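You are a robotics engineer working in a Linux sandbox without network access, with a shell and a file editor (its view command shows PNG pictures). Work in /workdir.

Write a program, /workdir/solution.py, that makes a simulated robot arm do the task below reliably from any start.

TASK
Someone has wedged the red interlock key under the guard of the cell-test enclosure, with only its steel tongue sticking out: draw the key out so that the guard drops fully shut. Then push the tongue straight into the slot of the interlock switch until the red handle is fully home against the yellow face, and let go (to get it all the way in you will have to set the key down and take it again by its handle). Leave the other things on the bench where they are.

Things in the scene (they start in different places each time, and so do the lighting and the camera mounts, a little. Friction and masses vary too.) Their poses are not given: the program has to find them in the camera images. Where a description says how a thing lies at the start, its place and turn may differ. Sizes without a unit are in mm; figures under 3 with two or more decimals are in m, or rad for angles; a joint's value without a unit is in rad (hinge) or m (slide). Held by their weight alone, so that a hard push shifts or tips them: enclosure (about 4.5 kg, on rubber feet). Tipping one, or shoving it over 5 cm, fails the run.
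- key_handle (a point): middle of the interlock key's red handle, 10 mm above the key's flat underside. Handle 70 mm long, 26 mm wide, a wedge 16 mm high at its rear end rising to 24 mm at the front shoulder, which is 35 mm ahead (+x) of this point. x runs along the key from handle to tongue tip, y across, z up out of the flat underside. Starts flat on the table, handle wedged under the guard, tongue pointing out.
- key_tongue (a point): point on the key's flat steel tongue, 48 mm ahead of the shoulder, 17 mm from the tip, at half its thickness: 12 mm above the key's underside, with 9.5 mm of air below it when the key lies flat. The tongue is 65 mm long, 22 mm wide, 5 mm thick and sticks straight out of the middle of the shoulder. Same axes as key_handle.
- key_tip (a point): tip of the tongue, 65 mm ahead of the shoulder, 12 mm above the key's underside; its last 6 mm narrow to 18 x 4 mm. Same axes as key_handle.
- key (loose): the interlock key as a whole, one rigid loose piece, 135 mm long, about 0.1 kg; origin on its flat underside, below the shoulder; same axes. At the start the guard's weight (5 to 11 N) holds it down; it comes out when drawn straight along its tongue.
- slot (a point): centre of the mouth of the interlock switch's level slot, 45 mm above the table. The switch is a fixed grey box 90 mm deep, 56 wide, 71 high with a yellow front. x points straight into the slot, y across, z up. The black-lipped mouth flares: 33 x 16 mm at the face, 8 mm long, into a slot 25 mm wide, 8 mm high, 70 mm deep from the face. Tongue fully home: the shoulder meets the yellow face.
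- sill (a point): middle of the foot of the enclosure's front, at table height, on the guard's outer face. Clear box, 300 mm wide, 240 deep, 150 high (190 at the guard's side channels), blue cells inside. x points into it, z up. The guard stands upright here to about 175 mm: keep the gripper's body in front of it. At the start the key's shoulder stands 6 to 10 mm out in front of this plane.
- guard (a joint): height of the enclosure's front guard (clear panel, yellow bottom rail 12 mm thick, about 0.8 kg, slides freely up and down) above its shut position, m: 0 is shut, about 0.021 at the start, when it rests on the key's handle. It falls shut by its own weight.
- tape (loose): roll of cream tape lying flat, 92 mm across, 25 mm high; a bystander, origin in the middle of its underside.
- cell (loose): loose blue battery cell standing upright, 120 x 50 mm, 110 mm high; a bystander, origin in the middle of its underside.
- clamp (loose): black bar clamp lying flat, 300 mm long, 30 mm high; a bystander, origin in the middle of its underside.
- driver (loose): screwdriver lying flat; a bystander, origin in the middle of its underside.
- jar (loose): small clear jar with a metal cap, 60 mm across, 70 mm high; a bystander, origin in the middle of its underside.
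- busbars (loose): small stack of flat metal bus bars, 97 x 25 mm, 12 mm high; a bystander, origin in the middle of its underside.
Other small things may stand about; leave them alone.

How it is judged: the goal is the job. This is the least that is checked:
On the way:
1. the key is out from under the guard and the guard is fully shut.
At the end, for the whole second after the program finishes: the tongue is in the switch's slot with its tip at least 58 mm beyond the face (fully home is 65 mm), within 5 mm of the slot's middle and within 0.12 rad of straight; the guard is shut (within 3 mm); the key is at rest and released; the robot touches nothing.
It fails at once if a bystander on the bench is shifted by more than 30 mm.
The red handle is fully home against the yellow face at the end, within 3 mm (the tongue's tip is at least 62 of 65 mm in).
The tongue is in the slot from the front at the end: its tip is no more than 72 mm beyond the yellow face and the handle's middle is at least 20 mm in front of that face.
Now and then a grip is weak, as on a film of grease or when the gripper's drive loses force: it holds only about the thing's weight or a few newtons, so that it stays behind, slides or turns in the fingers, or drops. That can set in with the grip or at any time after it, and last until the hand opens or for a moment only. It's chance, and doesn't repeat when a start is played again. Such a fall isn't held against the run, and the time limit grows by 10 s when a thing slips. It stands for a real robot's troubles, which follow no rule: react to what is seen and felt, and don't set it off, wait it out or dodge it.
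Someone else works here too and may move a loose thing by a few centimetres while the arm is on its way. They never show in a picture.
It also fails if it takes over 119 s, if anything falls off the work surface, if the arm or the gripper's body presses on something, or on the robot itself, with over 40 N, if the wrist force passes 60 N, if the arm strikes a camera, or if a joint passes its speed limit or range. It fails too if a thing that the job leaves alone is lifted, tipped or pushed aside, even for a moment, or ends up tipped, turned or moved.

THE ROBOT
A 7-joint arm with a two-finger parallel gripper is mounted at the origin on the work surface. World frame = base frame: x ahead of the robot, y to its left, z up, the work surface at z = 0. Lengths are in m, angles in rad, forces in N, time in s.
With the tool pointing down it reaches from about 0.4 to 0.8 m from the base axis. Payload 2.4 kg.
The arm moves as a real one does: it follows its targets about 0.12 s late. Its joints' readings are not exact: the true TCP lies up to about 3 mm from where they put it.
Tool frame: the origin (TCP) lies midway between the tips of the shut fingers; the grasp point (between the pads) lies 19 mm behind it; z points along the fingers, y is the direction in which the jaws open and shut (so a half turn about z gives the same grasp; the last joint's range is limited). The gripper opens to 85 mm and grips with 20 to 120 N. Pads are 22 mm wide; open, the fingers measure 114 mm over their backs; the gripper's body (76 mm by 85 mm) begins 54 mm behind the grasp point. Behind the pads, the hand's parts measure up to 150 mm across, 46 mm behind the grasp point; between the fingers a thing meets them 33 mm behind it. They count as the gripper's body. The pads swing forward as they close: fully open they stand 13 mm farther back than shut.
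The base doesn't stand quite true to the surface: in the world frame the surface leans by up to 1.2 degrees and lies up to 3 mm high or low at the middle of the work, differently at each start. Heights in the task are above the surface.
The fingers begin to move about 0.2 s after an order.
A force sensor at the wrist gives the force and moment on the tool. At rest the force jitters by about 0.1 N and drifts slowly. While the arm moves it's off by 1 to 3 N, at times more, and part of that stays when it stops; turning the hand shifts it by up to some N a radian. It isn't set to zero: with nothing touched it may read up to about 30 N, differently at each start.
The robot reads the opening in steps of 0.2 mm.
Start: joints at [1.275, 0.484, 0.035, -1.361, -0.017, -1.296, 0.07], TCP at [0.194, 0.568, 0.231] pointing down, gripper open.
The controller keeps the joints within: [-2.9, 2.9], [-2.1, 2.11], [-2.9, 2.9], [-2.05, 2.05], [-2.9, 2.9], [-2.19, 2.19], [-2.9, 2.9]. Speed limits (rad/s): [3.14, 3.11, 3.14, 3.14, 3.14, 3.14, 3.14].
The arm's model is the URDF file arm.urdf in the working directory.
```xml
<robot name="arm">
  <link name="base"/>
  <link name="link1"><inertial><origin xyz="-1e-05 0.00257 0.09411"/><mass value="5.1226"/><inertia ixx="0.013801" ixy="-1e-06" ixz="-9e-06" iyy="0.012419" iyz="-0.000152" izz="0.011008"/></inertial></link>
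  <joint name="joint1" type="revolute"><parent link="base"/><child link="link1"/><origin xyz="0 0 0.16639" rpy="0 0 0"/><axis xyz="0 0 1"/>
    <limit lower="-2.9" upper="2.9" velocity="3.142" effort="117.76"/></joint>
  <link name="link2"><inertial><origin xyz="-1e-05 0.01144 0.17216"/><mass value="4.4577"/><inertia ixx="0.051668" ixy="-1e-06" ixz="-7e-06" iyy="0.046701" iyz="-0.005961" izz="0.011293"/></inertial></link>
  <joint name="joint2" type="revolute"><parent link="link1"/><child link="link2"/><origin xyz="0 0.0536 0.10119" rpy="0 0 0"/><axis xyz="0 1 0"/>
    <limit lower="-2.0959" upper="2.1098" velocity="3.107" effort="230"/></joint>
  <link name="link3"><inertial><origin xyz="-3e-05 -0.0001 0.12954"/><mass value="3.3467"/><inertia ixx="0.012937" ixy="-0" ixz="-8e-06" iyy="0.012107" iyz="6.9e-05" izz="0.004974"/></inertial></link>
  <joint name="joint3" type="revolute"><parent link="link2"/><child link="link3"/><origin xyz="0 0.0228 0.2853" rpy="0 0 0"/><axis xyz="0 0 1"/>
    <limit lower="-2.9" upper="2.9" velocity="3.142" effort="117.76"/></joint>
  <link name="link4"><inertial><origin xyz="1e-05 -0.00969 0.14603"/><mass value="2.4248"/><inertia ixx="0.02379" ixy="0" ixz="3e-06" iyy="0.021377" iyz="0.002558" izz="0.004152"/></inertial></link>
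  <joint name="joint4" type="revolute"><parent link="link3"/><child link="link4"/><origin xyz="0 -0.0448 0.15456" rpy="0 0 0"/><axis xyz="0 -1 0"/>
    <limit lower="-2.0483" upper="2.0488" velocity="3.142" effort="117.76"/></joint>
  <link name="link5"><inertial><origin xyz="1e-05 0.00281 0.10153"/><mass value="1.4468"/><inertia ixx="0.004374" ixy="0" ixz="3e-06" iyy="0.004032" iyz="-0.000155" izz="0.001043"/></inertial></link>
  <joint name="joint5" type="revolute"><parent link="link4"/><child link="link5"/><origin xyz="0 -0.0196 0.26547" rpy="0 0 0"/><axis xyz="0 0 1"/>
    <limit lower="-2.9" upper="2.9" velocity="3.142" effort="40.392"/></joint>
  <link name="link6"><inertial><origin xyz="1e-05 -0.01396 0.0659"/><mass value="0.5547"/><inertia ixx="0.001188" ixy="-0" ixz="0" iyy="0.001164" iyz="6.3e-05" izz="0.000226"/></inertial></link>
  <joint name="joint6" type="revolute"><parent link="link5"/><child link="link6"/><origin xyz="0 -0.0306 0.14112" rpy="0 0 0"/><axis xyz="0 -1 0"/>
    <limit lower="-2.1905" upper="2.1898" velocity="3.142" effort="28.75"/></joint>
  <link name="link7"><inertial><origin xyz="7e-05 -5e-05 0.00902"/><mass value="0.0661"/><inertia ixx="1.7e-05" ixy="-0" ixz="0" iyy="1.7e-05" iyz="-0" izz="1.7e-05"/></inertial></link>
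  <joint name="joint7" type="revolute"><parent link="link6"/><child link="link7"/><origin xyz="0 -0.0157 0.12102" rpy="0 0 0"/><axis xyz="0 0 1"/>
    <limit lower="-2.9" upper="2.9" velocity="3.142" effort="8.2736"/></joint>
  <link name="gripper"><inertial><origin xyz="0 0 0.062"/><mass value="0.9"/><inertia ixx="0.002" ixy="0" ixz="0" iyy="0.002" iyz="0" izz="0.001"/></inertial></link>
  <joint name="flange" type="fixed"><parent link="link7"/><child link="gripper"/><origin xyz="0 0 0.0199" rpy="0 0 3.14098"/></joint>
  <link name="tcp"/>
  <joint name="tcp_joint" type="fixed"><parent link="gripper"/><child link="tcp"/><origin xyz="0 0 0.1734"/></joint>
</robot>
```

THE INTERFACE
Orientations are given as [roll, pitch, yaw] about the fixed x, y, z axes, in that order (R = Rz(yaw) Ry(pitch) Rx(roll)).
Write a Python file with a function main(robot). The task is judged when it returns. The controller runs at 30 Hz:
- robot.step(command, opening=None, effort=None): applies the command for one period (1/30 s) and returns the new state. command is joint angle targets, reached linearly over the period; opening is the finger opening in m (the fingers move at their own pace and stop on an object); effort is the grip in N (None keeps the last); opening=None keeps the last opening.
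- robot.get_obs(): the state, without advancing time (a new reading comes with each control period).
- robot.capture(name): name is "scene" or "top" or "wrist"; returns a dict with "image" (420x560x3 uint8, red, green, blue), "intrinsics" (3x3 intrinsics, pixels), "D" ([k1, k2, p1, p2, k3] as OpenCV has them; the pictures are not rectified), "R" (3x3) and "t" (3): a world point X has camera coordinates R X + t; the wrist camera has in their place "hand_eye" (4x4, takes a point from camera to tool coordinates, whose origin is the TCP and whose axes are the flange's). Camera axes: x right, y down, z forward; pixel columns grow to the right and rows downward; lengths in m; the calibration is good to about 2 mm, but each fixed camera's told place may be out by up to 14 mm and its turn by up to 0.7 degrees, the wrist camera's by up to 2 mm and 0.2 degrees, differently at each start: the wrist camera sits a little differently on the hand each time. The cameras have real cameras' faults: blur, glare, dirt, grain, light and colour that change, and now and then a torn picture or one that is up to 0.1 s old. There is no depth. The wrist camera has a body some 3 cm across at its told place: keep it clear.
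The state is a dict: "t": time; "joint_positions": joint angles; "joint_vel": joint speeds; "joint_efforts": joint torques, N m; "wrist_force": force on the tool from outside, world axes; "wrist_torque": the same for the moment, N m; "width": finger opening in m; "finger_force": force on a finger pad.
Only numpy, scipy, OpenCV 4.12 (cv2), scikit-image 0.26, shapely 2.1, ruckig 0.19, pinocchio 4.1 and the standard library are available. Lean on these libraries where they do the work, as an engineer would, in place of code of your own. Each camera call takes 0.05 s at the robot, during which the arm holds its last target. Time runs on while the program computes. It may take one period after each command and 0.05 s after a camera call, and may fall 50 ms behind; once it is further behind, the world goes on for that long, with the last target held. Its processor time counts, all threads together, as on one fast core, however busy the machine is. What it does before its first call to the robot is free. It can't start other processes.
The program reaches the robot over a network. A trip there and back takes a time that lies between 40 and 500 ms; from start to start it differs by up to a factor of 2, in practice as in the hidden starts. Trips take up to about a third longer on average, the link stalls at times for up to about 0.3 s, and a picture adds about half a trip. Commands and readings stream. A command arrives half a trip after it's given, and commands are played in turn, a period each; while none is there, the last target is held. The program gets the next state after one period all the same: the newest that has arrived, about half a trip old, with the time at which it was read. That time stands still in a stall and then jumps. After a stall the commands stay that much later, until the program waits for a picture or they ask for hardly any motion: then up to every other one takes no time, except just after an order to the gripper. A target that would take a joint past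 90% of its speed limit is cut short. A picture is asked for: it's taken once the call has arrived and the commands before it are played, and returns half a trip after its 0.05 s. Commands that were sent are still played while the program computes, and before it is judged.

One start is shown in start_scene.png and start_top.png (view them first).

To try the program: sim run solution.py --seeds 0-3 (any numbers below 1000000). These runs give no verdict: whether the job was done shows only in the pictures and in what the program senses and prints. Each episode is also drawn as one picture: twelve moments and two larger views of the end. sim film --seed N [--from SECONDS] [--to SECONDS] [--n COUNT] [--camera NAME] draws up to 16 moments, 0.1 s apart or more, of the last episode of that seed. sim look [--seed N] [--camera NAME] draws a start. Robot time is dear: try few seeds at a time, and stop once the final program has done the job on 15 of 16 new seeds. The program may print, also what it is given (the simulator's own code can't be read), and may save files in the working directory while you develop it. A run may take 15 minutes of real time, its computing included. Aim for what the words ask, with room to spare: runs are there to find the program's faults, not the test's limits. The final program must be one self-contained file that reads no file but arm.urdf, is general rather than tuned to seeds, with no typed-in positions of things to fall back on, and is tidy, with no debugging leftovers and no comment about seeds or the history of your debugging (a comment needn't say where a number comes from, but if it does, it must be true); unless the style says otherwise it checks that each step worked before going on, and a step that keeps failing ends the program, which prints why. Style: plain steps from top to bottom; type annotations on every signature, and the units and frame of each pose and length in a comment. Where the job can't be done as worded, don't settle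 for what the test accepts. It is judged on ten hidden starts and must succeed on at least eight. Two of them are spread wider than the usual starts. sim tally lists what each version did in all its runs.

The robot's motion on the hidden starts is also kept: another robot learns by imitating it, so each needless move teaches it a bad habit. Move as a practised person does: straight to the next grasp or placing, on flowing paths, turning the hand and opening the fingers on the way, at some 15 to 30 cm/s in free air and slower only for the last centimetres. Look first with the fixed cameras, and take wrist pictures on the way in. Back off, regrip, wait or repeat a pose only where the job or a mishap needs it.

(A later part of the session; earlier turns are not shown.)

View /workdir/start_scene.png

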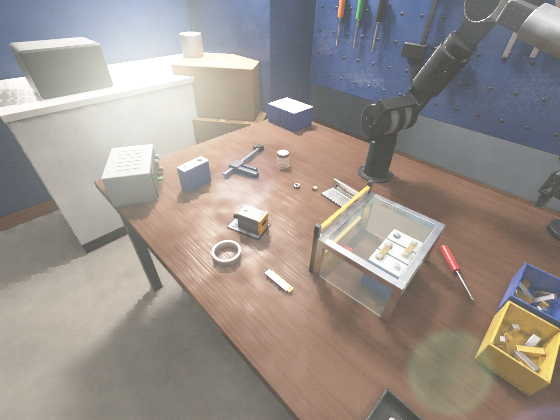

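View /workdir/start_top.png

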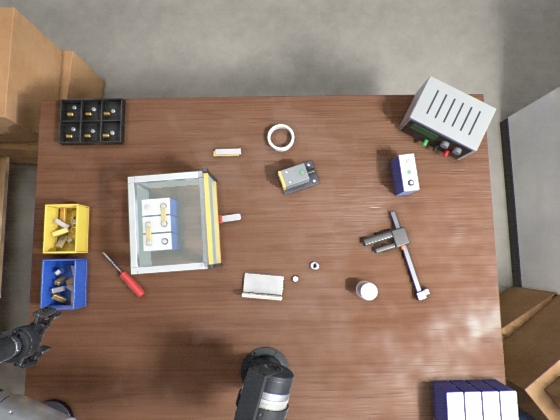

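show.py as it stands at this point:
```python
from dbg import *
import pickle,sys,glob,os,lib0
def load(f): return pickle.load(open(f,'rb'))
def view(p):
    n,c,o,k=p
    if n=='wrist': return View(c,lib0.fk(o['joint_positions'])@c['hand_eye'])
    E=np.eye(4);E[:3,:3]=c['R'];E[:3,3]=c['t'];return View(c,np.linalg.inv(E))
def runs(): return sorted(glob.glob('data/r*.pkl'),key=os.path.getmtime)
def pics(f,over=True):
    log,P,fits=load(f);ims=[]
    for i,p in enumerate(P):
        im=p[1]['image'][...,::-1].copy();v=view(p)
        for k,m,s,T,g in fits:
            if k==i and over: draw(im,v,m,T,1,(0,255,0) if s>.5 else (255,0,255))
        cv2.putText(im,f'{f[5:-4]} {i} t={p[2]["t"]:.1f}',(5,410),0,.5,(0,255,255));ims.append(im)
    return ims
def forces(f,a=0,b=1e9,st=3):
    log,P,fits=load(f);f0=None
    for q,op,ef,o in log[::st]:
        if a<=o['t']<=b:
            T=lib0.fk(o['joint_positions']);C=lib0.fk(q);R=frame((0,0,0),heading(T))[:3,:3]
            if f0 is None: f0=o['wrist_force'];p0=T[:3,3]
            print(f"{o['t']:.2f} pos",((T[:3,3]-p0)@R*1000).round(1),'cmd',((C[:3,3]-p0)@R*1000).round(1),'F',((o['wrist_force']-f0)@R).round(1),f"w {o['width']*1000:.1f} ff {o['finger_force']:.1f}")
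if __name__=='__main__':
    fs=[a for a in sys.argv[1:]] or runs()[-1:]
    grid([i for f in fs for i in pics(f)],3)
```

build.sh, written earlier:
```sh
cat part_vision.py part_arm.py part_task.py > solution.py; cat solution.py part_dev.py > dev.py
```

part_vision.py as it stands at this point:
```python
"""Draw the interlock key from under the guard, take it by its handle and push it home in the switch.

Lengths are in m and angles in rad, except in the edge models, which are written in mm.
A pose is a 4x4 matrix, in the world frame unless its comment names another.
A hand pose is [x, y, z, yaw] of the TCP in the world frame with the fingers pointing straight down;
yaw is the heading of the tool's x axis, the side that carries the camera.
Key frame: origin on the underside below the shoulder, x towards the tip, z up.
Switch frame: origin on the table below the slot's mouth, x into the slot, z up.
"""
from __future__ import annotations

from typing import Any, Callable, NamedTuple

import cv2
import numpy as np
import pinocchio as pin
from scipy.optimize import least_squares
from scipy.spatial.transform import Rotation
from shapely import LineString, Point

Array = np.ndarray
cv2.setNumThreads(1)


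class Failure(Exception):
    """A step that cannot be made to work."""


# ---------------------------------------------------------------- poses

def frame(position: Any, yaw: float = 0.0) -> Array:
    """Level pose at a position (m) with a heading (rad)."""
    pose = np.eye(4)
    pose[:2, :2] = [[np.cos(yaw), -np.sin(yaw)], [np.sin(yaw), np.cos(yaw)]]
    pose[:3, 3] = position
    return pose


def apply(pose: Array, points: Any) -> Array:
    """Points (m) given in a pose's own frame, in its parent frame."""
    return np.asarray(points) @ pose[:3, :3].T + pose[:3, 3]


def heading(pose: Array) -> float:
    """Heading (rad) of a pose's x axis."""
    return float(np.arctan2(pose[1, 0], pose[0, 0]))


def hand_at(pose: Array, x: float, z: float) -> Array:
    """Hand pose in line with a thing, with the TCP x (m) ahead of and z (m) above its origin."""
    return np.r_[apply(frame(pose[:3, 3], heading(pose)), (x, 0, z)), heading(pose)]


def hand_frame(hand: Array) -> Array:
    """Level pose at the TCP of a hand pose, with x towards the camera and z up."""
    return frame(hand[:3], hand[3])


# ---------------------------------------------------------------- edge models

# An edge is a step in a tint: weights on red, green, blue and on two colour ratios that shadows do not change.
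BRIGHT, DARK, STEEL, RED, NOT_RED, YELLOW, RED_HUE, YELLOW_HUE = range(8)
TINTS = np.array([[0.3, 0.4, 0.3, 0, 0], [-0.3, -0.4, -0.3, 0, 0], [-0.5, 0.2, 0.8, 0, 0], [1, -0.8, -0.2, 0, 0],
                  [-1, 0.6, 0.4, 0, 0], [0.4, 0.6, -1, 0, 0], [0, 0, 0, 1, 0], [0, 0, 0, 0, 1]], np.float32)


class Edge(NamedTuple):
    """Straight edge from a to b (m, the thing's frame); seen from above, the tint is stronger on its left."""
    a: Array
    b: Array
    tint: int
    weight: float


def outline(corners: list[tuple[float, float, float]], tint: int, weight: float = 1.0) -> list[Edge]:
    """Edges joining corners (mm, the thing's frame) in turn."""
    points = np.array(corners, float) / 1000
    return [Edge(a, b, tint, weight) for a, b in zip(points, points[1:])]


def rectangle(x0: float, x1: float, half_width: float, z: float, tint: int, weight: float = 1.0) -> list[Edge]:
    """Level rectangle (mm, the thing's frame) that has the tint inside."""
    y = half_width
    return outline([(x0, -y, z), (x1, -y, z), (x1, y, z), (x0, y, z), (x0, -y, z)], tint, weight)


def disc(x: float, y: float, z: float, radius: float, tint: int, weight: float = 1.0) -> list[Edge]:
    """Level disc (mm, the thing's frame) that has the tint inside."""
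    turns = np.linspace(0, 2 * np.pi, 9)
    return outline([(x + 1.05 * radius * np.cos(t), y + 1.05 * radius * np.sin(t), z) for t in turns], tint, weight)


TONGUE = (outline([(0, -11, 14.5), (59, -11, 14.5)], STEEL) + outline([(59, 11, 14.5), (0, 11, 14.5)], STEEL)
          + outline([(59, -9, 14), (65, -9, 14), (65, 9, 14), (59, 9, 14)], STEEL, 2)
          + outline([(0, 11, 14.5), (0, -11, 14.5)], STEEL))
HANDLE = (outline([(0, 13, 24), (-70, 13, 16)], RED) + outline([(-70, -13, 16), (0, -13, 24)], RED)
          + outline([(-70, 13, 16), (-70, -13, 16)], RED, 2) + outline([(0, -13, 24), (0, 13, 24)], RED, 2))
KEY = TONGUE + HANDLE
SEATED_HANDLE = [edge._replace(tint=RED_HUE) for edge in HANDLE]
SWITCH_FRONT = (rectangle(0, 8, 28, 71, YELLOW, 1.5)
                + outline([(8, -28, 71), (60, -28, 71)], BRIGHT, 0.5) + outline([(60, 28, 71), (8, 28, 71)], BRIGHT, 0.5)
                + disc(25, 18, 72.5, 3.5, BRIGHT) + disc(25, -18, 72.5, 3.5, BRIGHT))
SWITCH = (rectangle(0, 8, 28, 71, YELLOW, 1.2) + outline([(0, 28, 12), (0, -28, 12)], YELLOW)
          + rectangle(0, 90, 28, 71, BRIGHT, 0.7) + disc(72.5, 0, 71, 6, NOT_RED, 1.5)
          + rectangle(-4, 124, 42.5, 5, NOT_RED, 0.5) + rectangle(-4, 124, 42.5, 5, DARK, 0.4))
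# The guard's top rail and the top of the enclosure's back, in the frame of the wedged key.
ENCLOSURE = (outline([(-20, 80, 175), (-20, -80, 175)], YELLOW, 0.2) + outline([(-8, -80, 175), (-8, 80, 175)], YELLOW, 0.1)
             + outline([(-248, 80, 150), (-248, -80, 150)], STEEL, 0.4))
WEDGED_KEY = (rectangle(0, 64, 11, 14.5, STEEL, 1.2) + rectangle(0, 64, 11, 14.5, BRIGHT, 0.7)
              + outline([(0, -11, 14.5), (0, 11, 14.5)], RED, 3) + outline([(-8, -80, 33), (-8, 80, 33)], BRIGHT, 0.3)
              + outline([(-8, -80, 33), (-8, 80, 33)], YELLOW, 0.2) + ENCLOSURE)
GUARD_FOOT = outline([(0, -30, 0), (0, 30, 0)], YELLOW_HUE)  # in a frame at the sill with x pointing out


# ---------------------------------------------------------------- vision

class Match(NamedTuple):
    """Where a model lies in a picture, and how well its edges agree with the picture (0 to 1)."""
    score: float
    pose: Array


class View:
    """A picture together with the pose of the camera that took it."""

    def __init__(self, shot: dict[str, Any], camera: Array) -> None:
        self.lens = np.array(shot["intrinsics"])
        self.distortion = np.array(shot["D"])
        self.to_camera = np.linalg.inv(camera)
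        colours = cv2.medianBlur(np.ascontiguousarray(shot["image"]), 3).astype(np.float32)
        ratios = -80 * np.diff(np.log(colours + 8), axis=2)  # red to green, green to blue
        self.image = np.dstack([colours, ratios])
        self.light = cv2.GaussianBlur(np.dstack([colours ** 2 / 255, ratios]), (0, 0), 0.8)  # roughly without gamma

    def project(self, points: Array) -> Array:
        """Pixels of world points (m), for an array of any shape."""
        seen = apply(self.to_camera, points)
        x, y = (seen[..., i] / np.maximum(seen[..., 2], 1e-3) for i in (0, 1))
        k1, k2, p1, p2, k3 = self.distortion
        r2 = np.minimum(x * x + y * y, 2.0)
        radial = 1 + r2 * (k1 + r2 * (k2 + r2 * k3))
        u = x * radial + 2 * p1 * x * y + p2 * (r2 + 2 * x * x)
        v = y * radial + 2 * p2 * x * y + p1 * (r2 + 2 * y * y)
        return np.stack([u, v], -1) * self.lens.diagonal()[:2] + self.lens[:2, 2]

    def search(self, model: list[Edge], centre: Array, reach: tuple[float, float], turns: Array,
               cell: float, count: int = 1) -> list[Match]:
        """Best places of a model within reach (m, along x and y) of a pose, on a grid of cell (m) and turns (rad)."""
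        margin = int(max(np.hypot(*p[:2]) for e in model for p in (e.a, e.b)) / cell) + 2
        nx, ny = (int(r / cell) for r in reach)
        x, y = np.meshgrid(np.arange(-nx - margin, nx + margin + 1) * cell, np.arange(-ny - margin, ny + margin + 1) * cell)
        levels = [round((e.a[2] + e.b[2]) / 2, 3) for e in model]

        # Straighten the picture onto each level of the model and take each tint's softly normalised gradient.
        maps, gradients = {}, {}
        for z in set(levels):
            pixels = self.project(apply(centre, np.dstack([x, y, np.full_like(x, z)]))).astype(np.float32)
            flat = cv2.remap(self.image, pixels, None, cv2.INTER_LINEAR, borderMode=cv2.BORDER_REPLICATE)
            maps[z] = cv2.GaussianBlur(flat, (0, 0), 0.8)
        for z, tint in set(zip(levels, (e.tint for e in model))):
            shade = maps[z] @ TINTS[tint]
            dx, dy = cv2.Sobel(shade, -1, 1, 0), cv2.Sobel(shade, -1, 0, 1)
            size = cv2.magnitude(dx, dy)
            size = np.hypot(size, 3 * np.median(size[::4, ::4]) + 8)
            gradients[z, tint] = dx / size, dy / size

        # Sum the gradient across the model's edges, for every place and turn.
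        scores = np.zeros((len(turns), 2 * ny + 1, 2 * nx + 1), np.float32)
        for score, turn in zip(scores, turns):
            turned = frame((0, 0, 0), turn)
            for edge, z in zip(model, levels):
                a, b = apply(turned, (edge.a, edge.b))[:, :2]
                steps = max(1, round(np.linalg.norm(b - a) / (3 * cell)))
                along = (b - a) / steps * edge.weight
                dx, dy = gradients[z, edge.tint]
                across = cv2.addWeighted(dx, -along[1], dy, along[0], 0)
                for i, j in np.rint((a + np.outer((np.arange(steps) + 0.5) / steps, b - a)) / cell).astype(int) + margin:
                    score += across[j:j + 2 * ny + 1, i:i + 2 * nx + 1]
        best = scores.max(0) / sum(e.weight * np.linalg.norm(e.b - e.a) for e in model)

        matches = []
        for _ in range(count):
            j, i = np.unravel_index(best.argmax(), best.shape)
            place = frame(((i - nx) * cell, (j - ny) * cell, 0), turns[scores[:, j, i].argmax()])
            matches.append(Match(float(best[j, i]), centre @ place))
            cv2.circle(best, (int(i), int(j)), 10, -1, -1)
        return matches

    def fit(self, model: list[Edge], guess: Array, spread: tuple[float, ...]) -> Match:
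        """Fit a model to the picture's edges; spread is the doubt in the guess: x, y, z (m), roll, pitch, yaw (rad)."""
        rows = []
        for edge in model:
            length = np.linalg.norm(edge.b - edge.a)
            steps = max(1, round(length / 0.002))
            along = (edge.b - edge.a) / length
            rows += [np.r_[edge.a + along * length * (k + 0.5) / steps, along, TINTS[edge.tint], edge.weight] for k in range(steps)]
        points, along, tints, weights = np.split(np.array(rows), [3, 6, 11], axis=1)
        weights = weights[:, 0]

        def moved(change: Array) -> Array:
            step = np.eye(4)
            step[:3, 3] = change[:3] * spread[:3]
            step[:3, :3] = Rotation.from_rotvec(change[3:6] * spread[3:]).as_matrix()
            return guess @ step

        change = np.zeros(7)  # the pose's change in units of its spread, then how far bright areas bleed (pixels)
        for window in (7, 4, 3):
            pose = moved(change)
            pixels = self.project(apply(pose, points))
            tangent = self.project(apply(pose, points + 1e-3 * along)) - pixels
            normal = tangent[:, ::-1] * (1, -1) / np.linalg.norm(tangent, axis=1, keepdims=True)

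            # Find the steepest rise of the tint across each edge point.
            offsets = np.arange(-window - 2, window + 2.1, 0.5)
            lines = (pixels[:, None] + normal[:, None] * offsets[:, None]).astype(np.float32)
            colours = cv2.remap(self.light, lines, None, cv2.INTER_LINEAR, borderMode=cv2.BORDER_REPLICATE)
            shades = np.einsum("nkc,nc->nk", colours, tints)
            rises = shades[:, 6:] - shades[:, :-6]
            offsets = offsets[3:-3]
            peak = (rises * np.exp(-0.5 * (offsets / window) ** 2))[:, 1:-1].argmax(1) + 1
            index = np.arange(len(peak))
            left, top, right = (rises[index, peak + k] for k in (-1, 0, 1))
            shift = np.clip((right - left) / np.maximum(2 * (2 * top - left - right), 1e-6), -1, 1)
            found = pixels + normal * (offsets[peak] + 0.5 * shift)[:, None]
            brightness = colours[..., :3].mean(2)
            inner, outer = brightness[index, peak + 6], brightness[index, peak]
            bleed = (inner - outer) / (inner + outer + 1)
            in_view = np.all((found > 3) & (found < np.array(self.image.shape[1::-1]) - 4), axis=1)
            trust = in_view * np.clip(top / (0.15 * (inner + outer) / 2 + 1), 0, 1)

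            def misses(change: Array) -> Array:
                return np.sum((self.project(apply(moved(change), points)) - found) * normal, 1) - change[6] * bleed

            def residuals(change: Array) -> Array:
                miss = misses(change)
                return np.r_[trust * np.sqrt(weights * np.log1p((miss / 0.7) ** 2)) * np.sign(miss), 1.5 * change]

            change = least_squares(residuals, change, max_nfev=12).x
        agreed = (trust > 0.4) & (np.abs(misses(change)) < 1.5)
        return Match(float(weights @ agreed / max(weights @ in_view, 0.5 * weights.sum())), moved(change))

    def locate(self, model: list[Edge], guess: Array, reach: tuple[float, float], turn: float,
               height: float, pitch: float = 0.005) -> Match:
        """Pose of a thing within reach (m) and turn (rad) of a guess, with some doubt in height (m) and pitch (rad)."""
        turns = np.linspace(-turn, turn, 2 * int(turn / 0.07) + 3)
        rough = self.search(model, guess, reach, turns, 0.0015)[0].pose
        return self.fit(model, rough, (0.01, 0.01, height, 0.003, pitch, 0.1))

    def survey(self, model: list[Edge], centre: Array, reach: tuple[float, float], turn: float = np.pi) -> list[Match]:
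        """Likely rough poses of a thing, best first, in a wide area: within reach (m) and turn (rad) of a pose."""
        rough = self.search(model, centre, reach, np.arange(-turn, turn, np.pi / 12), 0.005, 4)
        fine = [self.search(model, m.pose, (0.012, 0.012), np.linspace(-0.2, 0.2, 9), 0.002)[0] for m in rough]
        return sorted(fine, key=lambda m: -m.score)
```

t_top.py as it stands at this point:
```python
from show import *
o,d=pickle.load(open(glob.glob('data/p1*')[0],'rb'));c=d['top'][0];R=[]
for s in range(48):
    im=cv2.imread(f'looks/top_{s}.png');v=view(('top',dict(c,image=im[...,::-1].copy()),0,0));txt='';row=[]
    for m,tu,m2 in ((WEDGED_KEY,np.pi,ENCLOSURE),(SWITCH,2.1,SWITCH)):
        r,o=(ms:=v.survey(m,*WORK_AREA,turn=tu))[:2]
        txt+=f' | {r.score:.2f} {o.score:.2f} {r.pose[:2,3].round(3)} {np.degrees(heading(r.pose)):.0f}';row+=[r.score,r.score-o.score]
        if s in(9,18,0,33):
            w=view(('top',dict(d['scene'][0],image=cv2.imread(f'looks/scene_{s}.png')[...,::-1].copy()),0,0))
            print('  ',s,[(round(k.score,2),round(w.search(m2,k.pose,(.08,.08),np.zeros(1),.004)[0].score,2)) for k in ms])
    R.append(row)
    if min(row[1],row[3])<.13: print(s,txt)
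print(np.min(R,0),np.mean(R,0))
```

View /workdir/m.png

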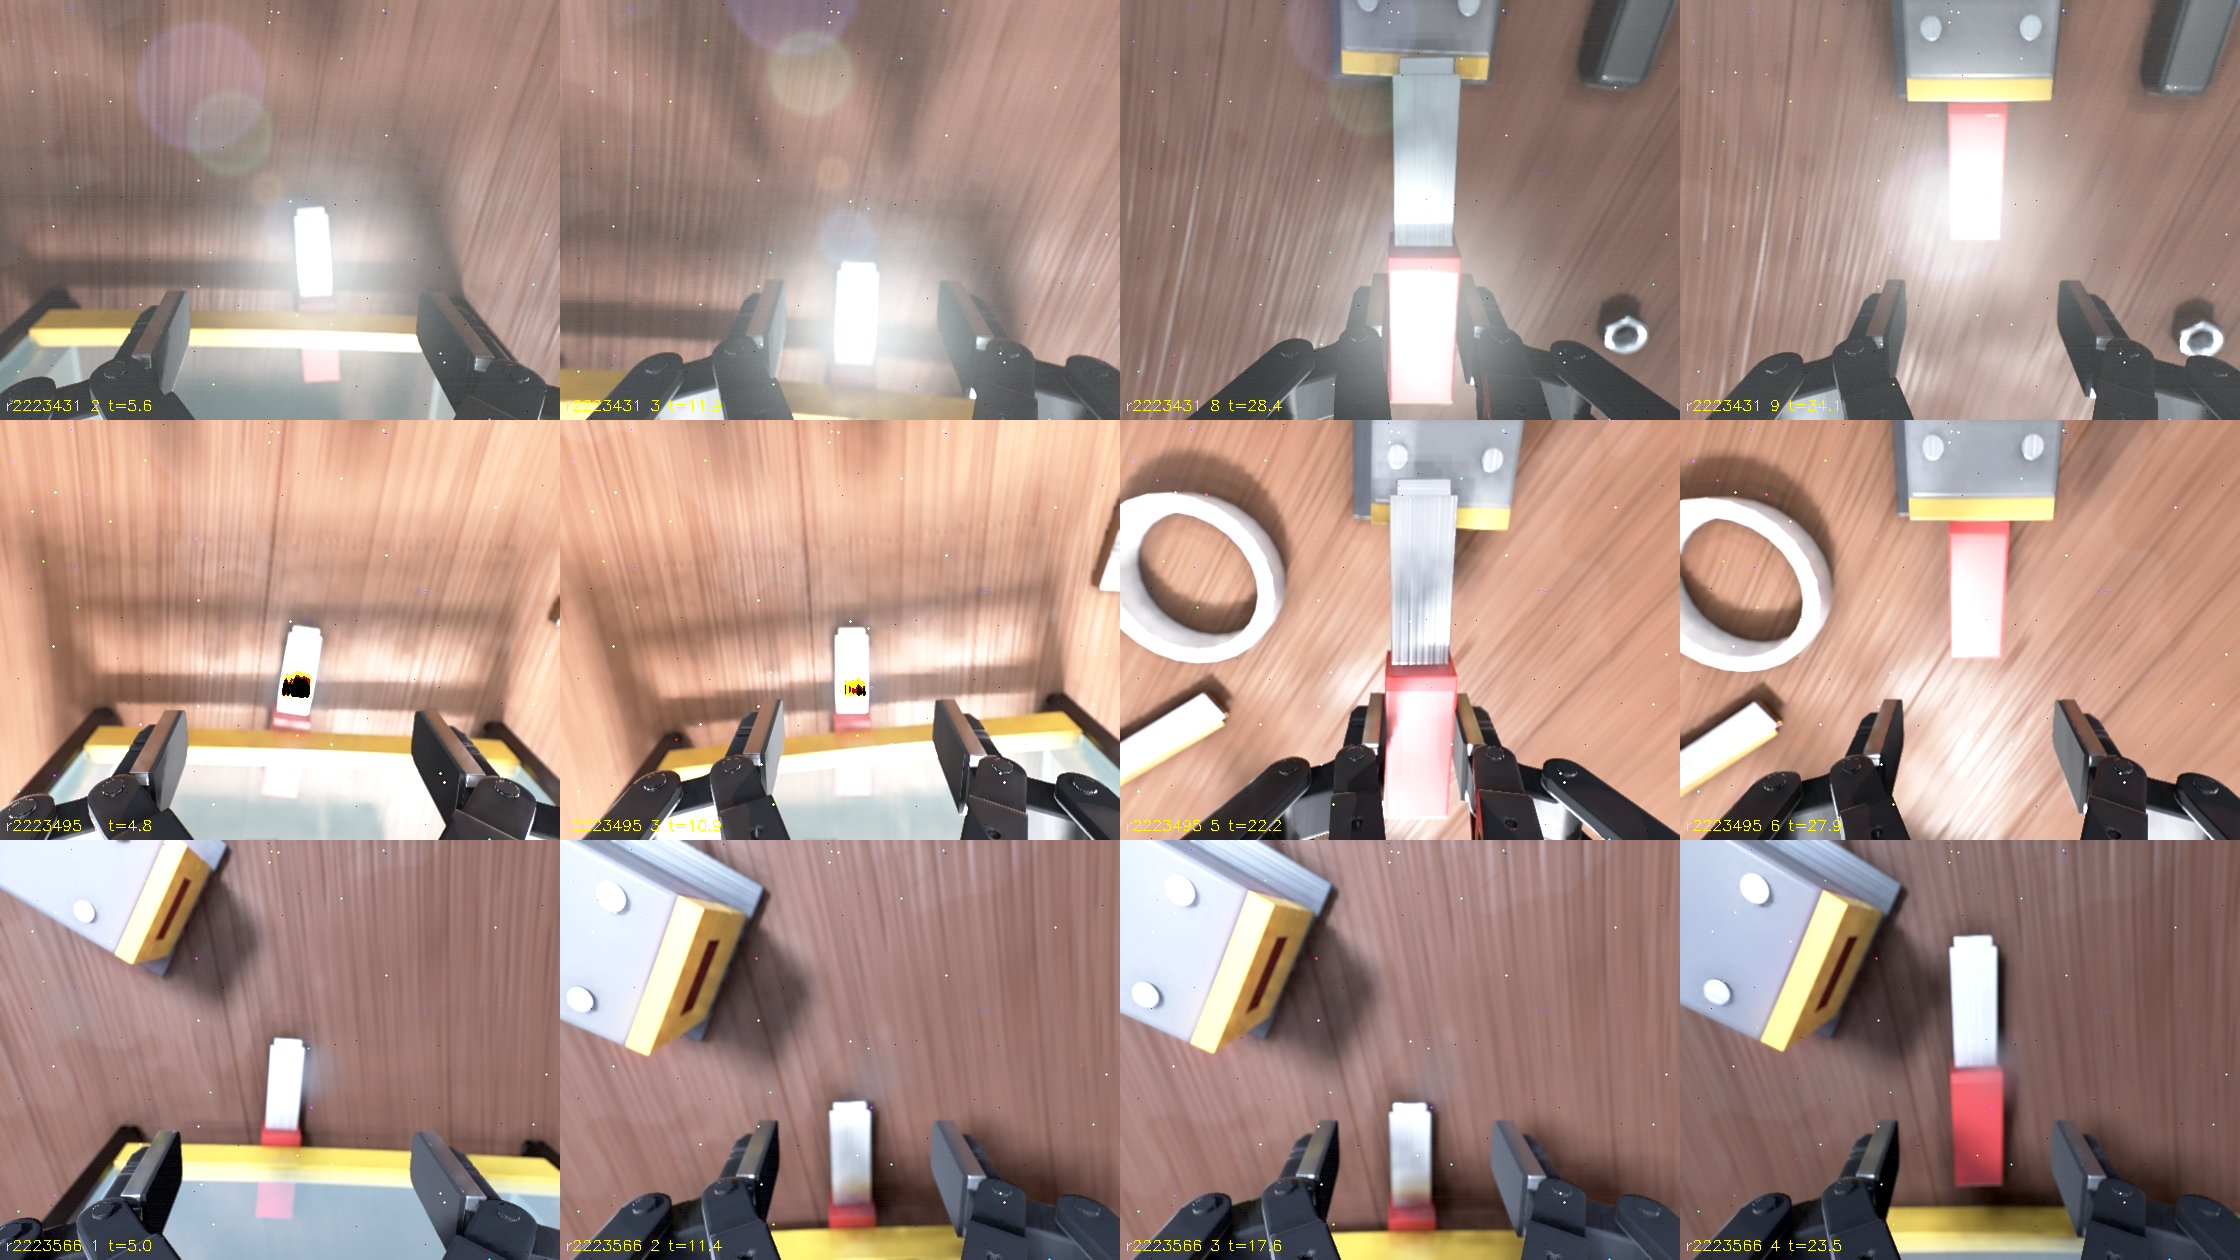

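```bash
cd /workdir; python - <<'E'
s=open('part_vision.py').read()
s=s.replace('''seen from above, the tint is stronger on its left."""
    a: Array
    b: Array
    tint: int''','''seen from above, one of its tints is stronger on its left."""
    a: Array
    b: Array
    tints: tuple[int, int]''')
s=s.replace("tint: int, weight: float = 1.0","tint: Tint, weight: float = 1.0")
s=s.replace("return [Edge(a, b, tint, weight) for","tints = tint if isinstance(tint, tuple) else (tint, tint)\n    return [Edge(a, b, tints, weight) for")
s=s.replace("\n\nclass Edge","Tint = int | tuple[int, int]  # a pair where the light decides which of the two shows\n\n\nclass Edge").replace("np.float32)\n\nTint","np.float32)\nTint")
a=s.index('TONGUE = ');b=s.index('SWITCH_FRONT =')
s=s[:a]+'''METAL, PLASTIC = (STEEL, NOT_RED), (RED, BRIGHT)  # the tongue can mirror something dark; the handle can glare white
TONGUE = (outline([(0, -11, 14.5), (59, -11, 14.5)], METAL) + outline([(59, 11, 14.5), (0, 11, 14.5)], METAL)
          + outline([(59, -9, 14), (65, -9, 14), (65, 9, 14), (59, 9, 14)], METAL, 2)
          + outline([(0, 11, 14.5), (0, -11, 14.5)], STEEL))
HANDLE = (outline([(0, 13, 24), (-70, 13, 16)], PLASTIC) + outline([(-70, -13, 16), (0, -13, 24)], PLASTIC)
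          + outline([(-70, 13, 16), (-70, -13, 16)], PLASTIC, 2))
KEY = TONGUE + HANDLE + outline([(0, -13, 24), (0, 13, 24)], RED, 2)
SEATED_HANDLE = HANDLE + outline([(0, -13, 24), (0, 13, 24)], RED_HUE, 3)
'''+s[b:]
s=s.replace("for z, tint in set(zip(levels, (e.tint for e in model))):","for z, tint in {(z, tint) for z, edge in zip(levels, model) for tint in edge.tints}:")
s=s.replace('''                dx, dy = gradients[z, edge.tint]
                across = cv2.addWeighted(dx, -along[1], dy, along[0], 0)
''','''                pairs = [gradients[z, tint] for tint in set(edge.tints)]
                across = reduce(np.maximum, [cv2.addWeighted(dx, -along[1], dy, along[0], 0) for dx, dy in pairs])
''').replace("from typing","from functools import reduce\nfrom typing")
s=s.replace('''rows += [np.r_[edge.a + along * length * (k + 0.5) / steps, along, TINTS[edge.tint], edge.weight] for k in range(steps)]
        points, along, tints, weights = np.split(np.array(rows), [3, 6, 11], axis=1)
        weights = weights[:, 0]''','''rows += [(edge.a + along * length * (k + 0.5) / steps, along, TINTS[list(edge.tints)], edge.weight)
                     for k in range(steps)]
        points, along, tints, weights = (np.array(column) for column in zip(*rows))''')
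s=s.replace('''np.einsum("nkc,nc->nk", colours, tints)
            rises = shades[:, 6:] - shades[:, :-6]''','''np.einsum("nkc,ntc->nkt", colours, tints)
            rises = (shades[:, 6:] - shades[:, :-6]).max(2)''')
open('part_vision.py','w').write(s)
E
sh build.sh; cat > t5.py <<'E'
from show import *
import sys
ims=[]
for f in runs():
    log,P,fits=load(f);txt=f[5:-4];seen=set();l2=[T for k,m,s,T,g in fits if len(m)==10 and s>.7 and T[2,3]<.02]
    for k,m,s,T,g in fits:
        if P[k][0]!='wrist' or (k,len(m)) in seen or len(m) not in (4,10) or f.endswith('5383.pkl'): continue
        seen.add((k,len(m)));v=view(P[k]);H=lib0.fk(P[k][2]['joint_positions']);H=frame(H[:3,3],heading(H))
        if len(m)==4:
            sw=[T for kk,m,s,T,g in fits if len(m)==22][0];M=SEATED_HANDLE
            r=v.locate(M,sw@frame((-.025,0,.033)),(.033,.006),.04,.001,.03);face=v.fit(SWITCH_FRONT,sw,(0.002, 0.002, 0.001, 0.003, 0.003, 0.01))
            txt+=f' | home {r.score:.2f} gap {-1000*apply(np.linalg.inv(face.pose)@r.pose,(0,0,.012))[0]:.1f}'
        elif T[2,3]>.05:
            M=KEY;rough=v.search(KEY,H@frame((.024,0,-.0055)),(.02,.003),np.zeros(1),.001)[0].pose;r=v.fit(KEY,rough,(0.003, 0.002, 0.003, 0.003, 0.04, 0.02));h=np.linalg.inv(H)@r.pose
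            txt+=f' | hand {r.score:.2f} x{h[0,3]*1e3:.1f} z{h[2,3]*1e3:.1f} p{-h[2,0]:.3f} tip{apply(h,TIP)[2]*1e3-6.5:.1f}'
        elif s>.3 and H[2,3]<.15:
            M=KEY;r=v.locate(KEY,frame((*T[:2,3],0),heading(T))@frame((.007,.004,0),.03),(.045,.045),.2,.004);txt+=f' | {k}:{r.score:.2f} z{r.pose[2,3]*1e3:.1f} p{-r.pose[2,0]:.3f}'
        else: continue
        if r.score<.8:
            im=P[k][1]['image'][...,::-1].copy();im=cv2.resize(im,None,fx=2,fy=2);draw(im,v,M,r.pose,2);cv2.putText(im,f'{f[8:-4]} {k} {r.score:.2f}',(440,20),0,.7,(255,0,0),2);ims.append(im[:,430:750])
    print(txt)
grid(ims[:12],6)
E
python t5.py; cat > t6.py <<'E'
from show import *
o,d=pickle.load(open(glob.glob('data/p1*')[0],'rb'));c=d['top'][0];R=[]
for s in range(48):
    v=view(('top',dict(c,image=cv2.imread(f'looks/top_{s}.png')[...,::-1].copy()),0,0))
    k=v.survey(WEDGED_KEY,*WORK_AREA)[0].pose;w=v.survey(SWITCH,*WORK_AREA,turn=2.1)[0].pose;r=np.linalg.inv(k)@w
    R.append((round(np.hypot(*r[:2,3]),3),s,r[:2,3].round(3).tolist(),round(heading(r),2),round(np.hypot(*hand_at(w,-.1,0)[:2]),3)))
for r in sorted(R)[:10]: print(r)
print(sorted(r[-1] for r in R)[:8])
E
python t6.py
```

View /workdir/m.png

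```text
r2215383
r2219152
r2219564 | 1:0.86 z2.3 p0.007 | 2:0.98 z0.9 p0.010 | hand 0.83 x24.3 z-4.9 p0.013 tip-0.2 | home 0.97 gap 0.3
r2220096 | 1:0.76 z2.8 p0.007 | 2:1.00 z0.7 p0.015 | hand 0.95 x23.6 z-7.4 p0.023 tip-3.4 | home 1.00 gap 1.0 | home 1.00 gap 1.0 | home 1.00 gap 0.9 | home 1.00 gap 1.0
r2222316 | 1:0.88 z6.1 p0.008 | 2:0.99 z3.8 p0.014 | hand 0.99 x24.0 z-5.7 p0.023 tip-1.7 | home 1.00 gap 0.9
r2222356 | 1:0.80 z-4.9 p0.003 | 2:0.87 z-5.4 p0.007 | hand 1.00 x24.4 z-6.8 p0.017 tip-2.4 | home 1.00 gap 0.7
r2222890 | 1:0.75 z8.2 p0.006 | 2:0.82 z3.8 p0.008 | hand 0.93 x23.2 z-7.4 p0.005 tip-2.2 | home 0.96 gap 1.6
r2223431 | 2:0.71 z-1.0 p-0.002 | 3:0.40 z0.5 p-0.001 | 4:0.02 z-0.5 p-0.000 | 6:0.72 z-1.2 p-0.001 | 7:0.87 z-2.0 p0.005 | hand 0.96 x23.9 z-6.3 p0.016 tip-1.8 | home 0.97 gap 0.8 | home 1.00 gap 0.8
r2223495 | 1:0.61 z10.4 p0.002 | 2:0.69 z-5.8 p-0.002 | 3:0.71 z-5.7 p-0.003 | 4:0.85 z5.7 p-0.003 | hand 0.89 x23.5 z-8.9 p0.012 tip-4.2 | home 0.96 gap 0.4 | home 0.96 gap 0.4
r2223566 | 1:0.76 z3.2 p0.006 | 2:0.85 z0.6 p0.001 | 3:0.82 z1.1 p0.001 | 4:0.98 z-1.2 p0.015 | hand 0.95 x24.6 z-6.7 p0.029 tip-3.1 | home 0.98 gap 1.5
(np.float64(0.147), 15, [0.135, 0.058], 1.09, np.float64(0.51))
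(np.float64(0.219), 4, [0.148, 0.162], 0.89, np.float64(0.604))
(np.float64(0.221), 35, [0.2, -0.093], 1.14, np.float64(0.493))
(np.float64(0.233), 30, [0.23, 0.036], 1.2, np.float64(0.405))
(np.float64(0.235), 1, [0.205, -0.115], 0.47, np.float64(0.51))
(np.float64(0.253), 45, [0.228, 0.111], 0.94, np.float64(0.55))
(np.float64(0.26), 18, [0.259, 0.007], 1.37, np.float64(0.378))
(np.float64(0.267), 27, [0.2, 0.177], 1.25, np.float64(0.554))
(np.float64(0.269), 14, [0.258, -0.076], 0.82, np.float64(0.543))
(np.float64(0.29), 10, [0.29, -0.005], 0.99, np.float64(0.506))
[np.float64(0.378), np.float64(0.385), np.float64(0.392), np.float64(0.396), np.float64(0.405), np.float64(0.406), np.float64(0.421), np.float64(0.43)]
```

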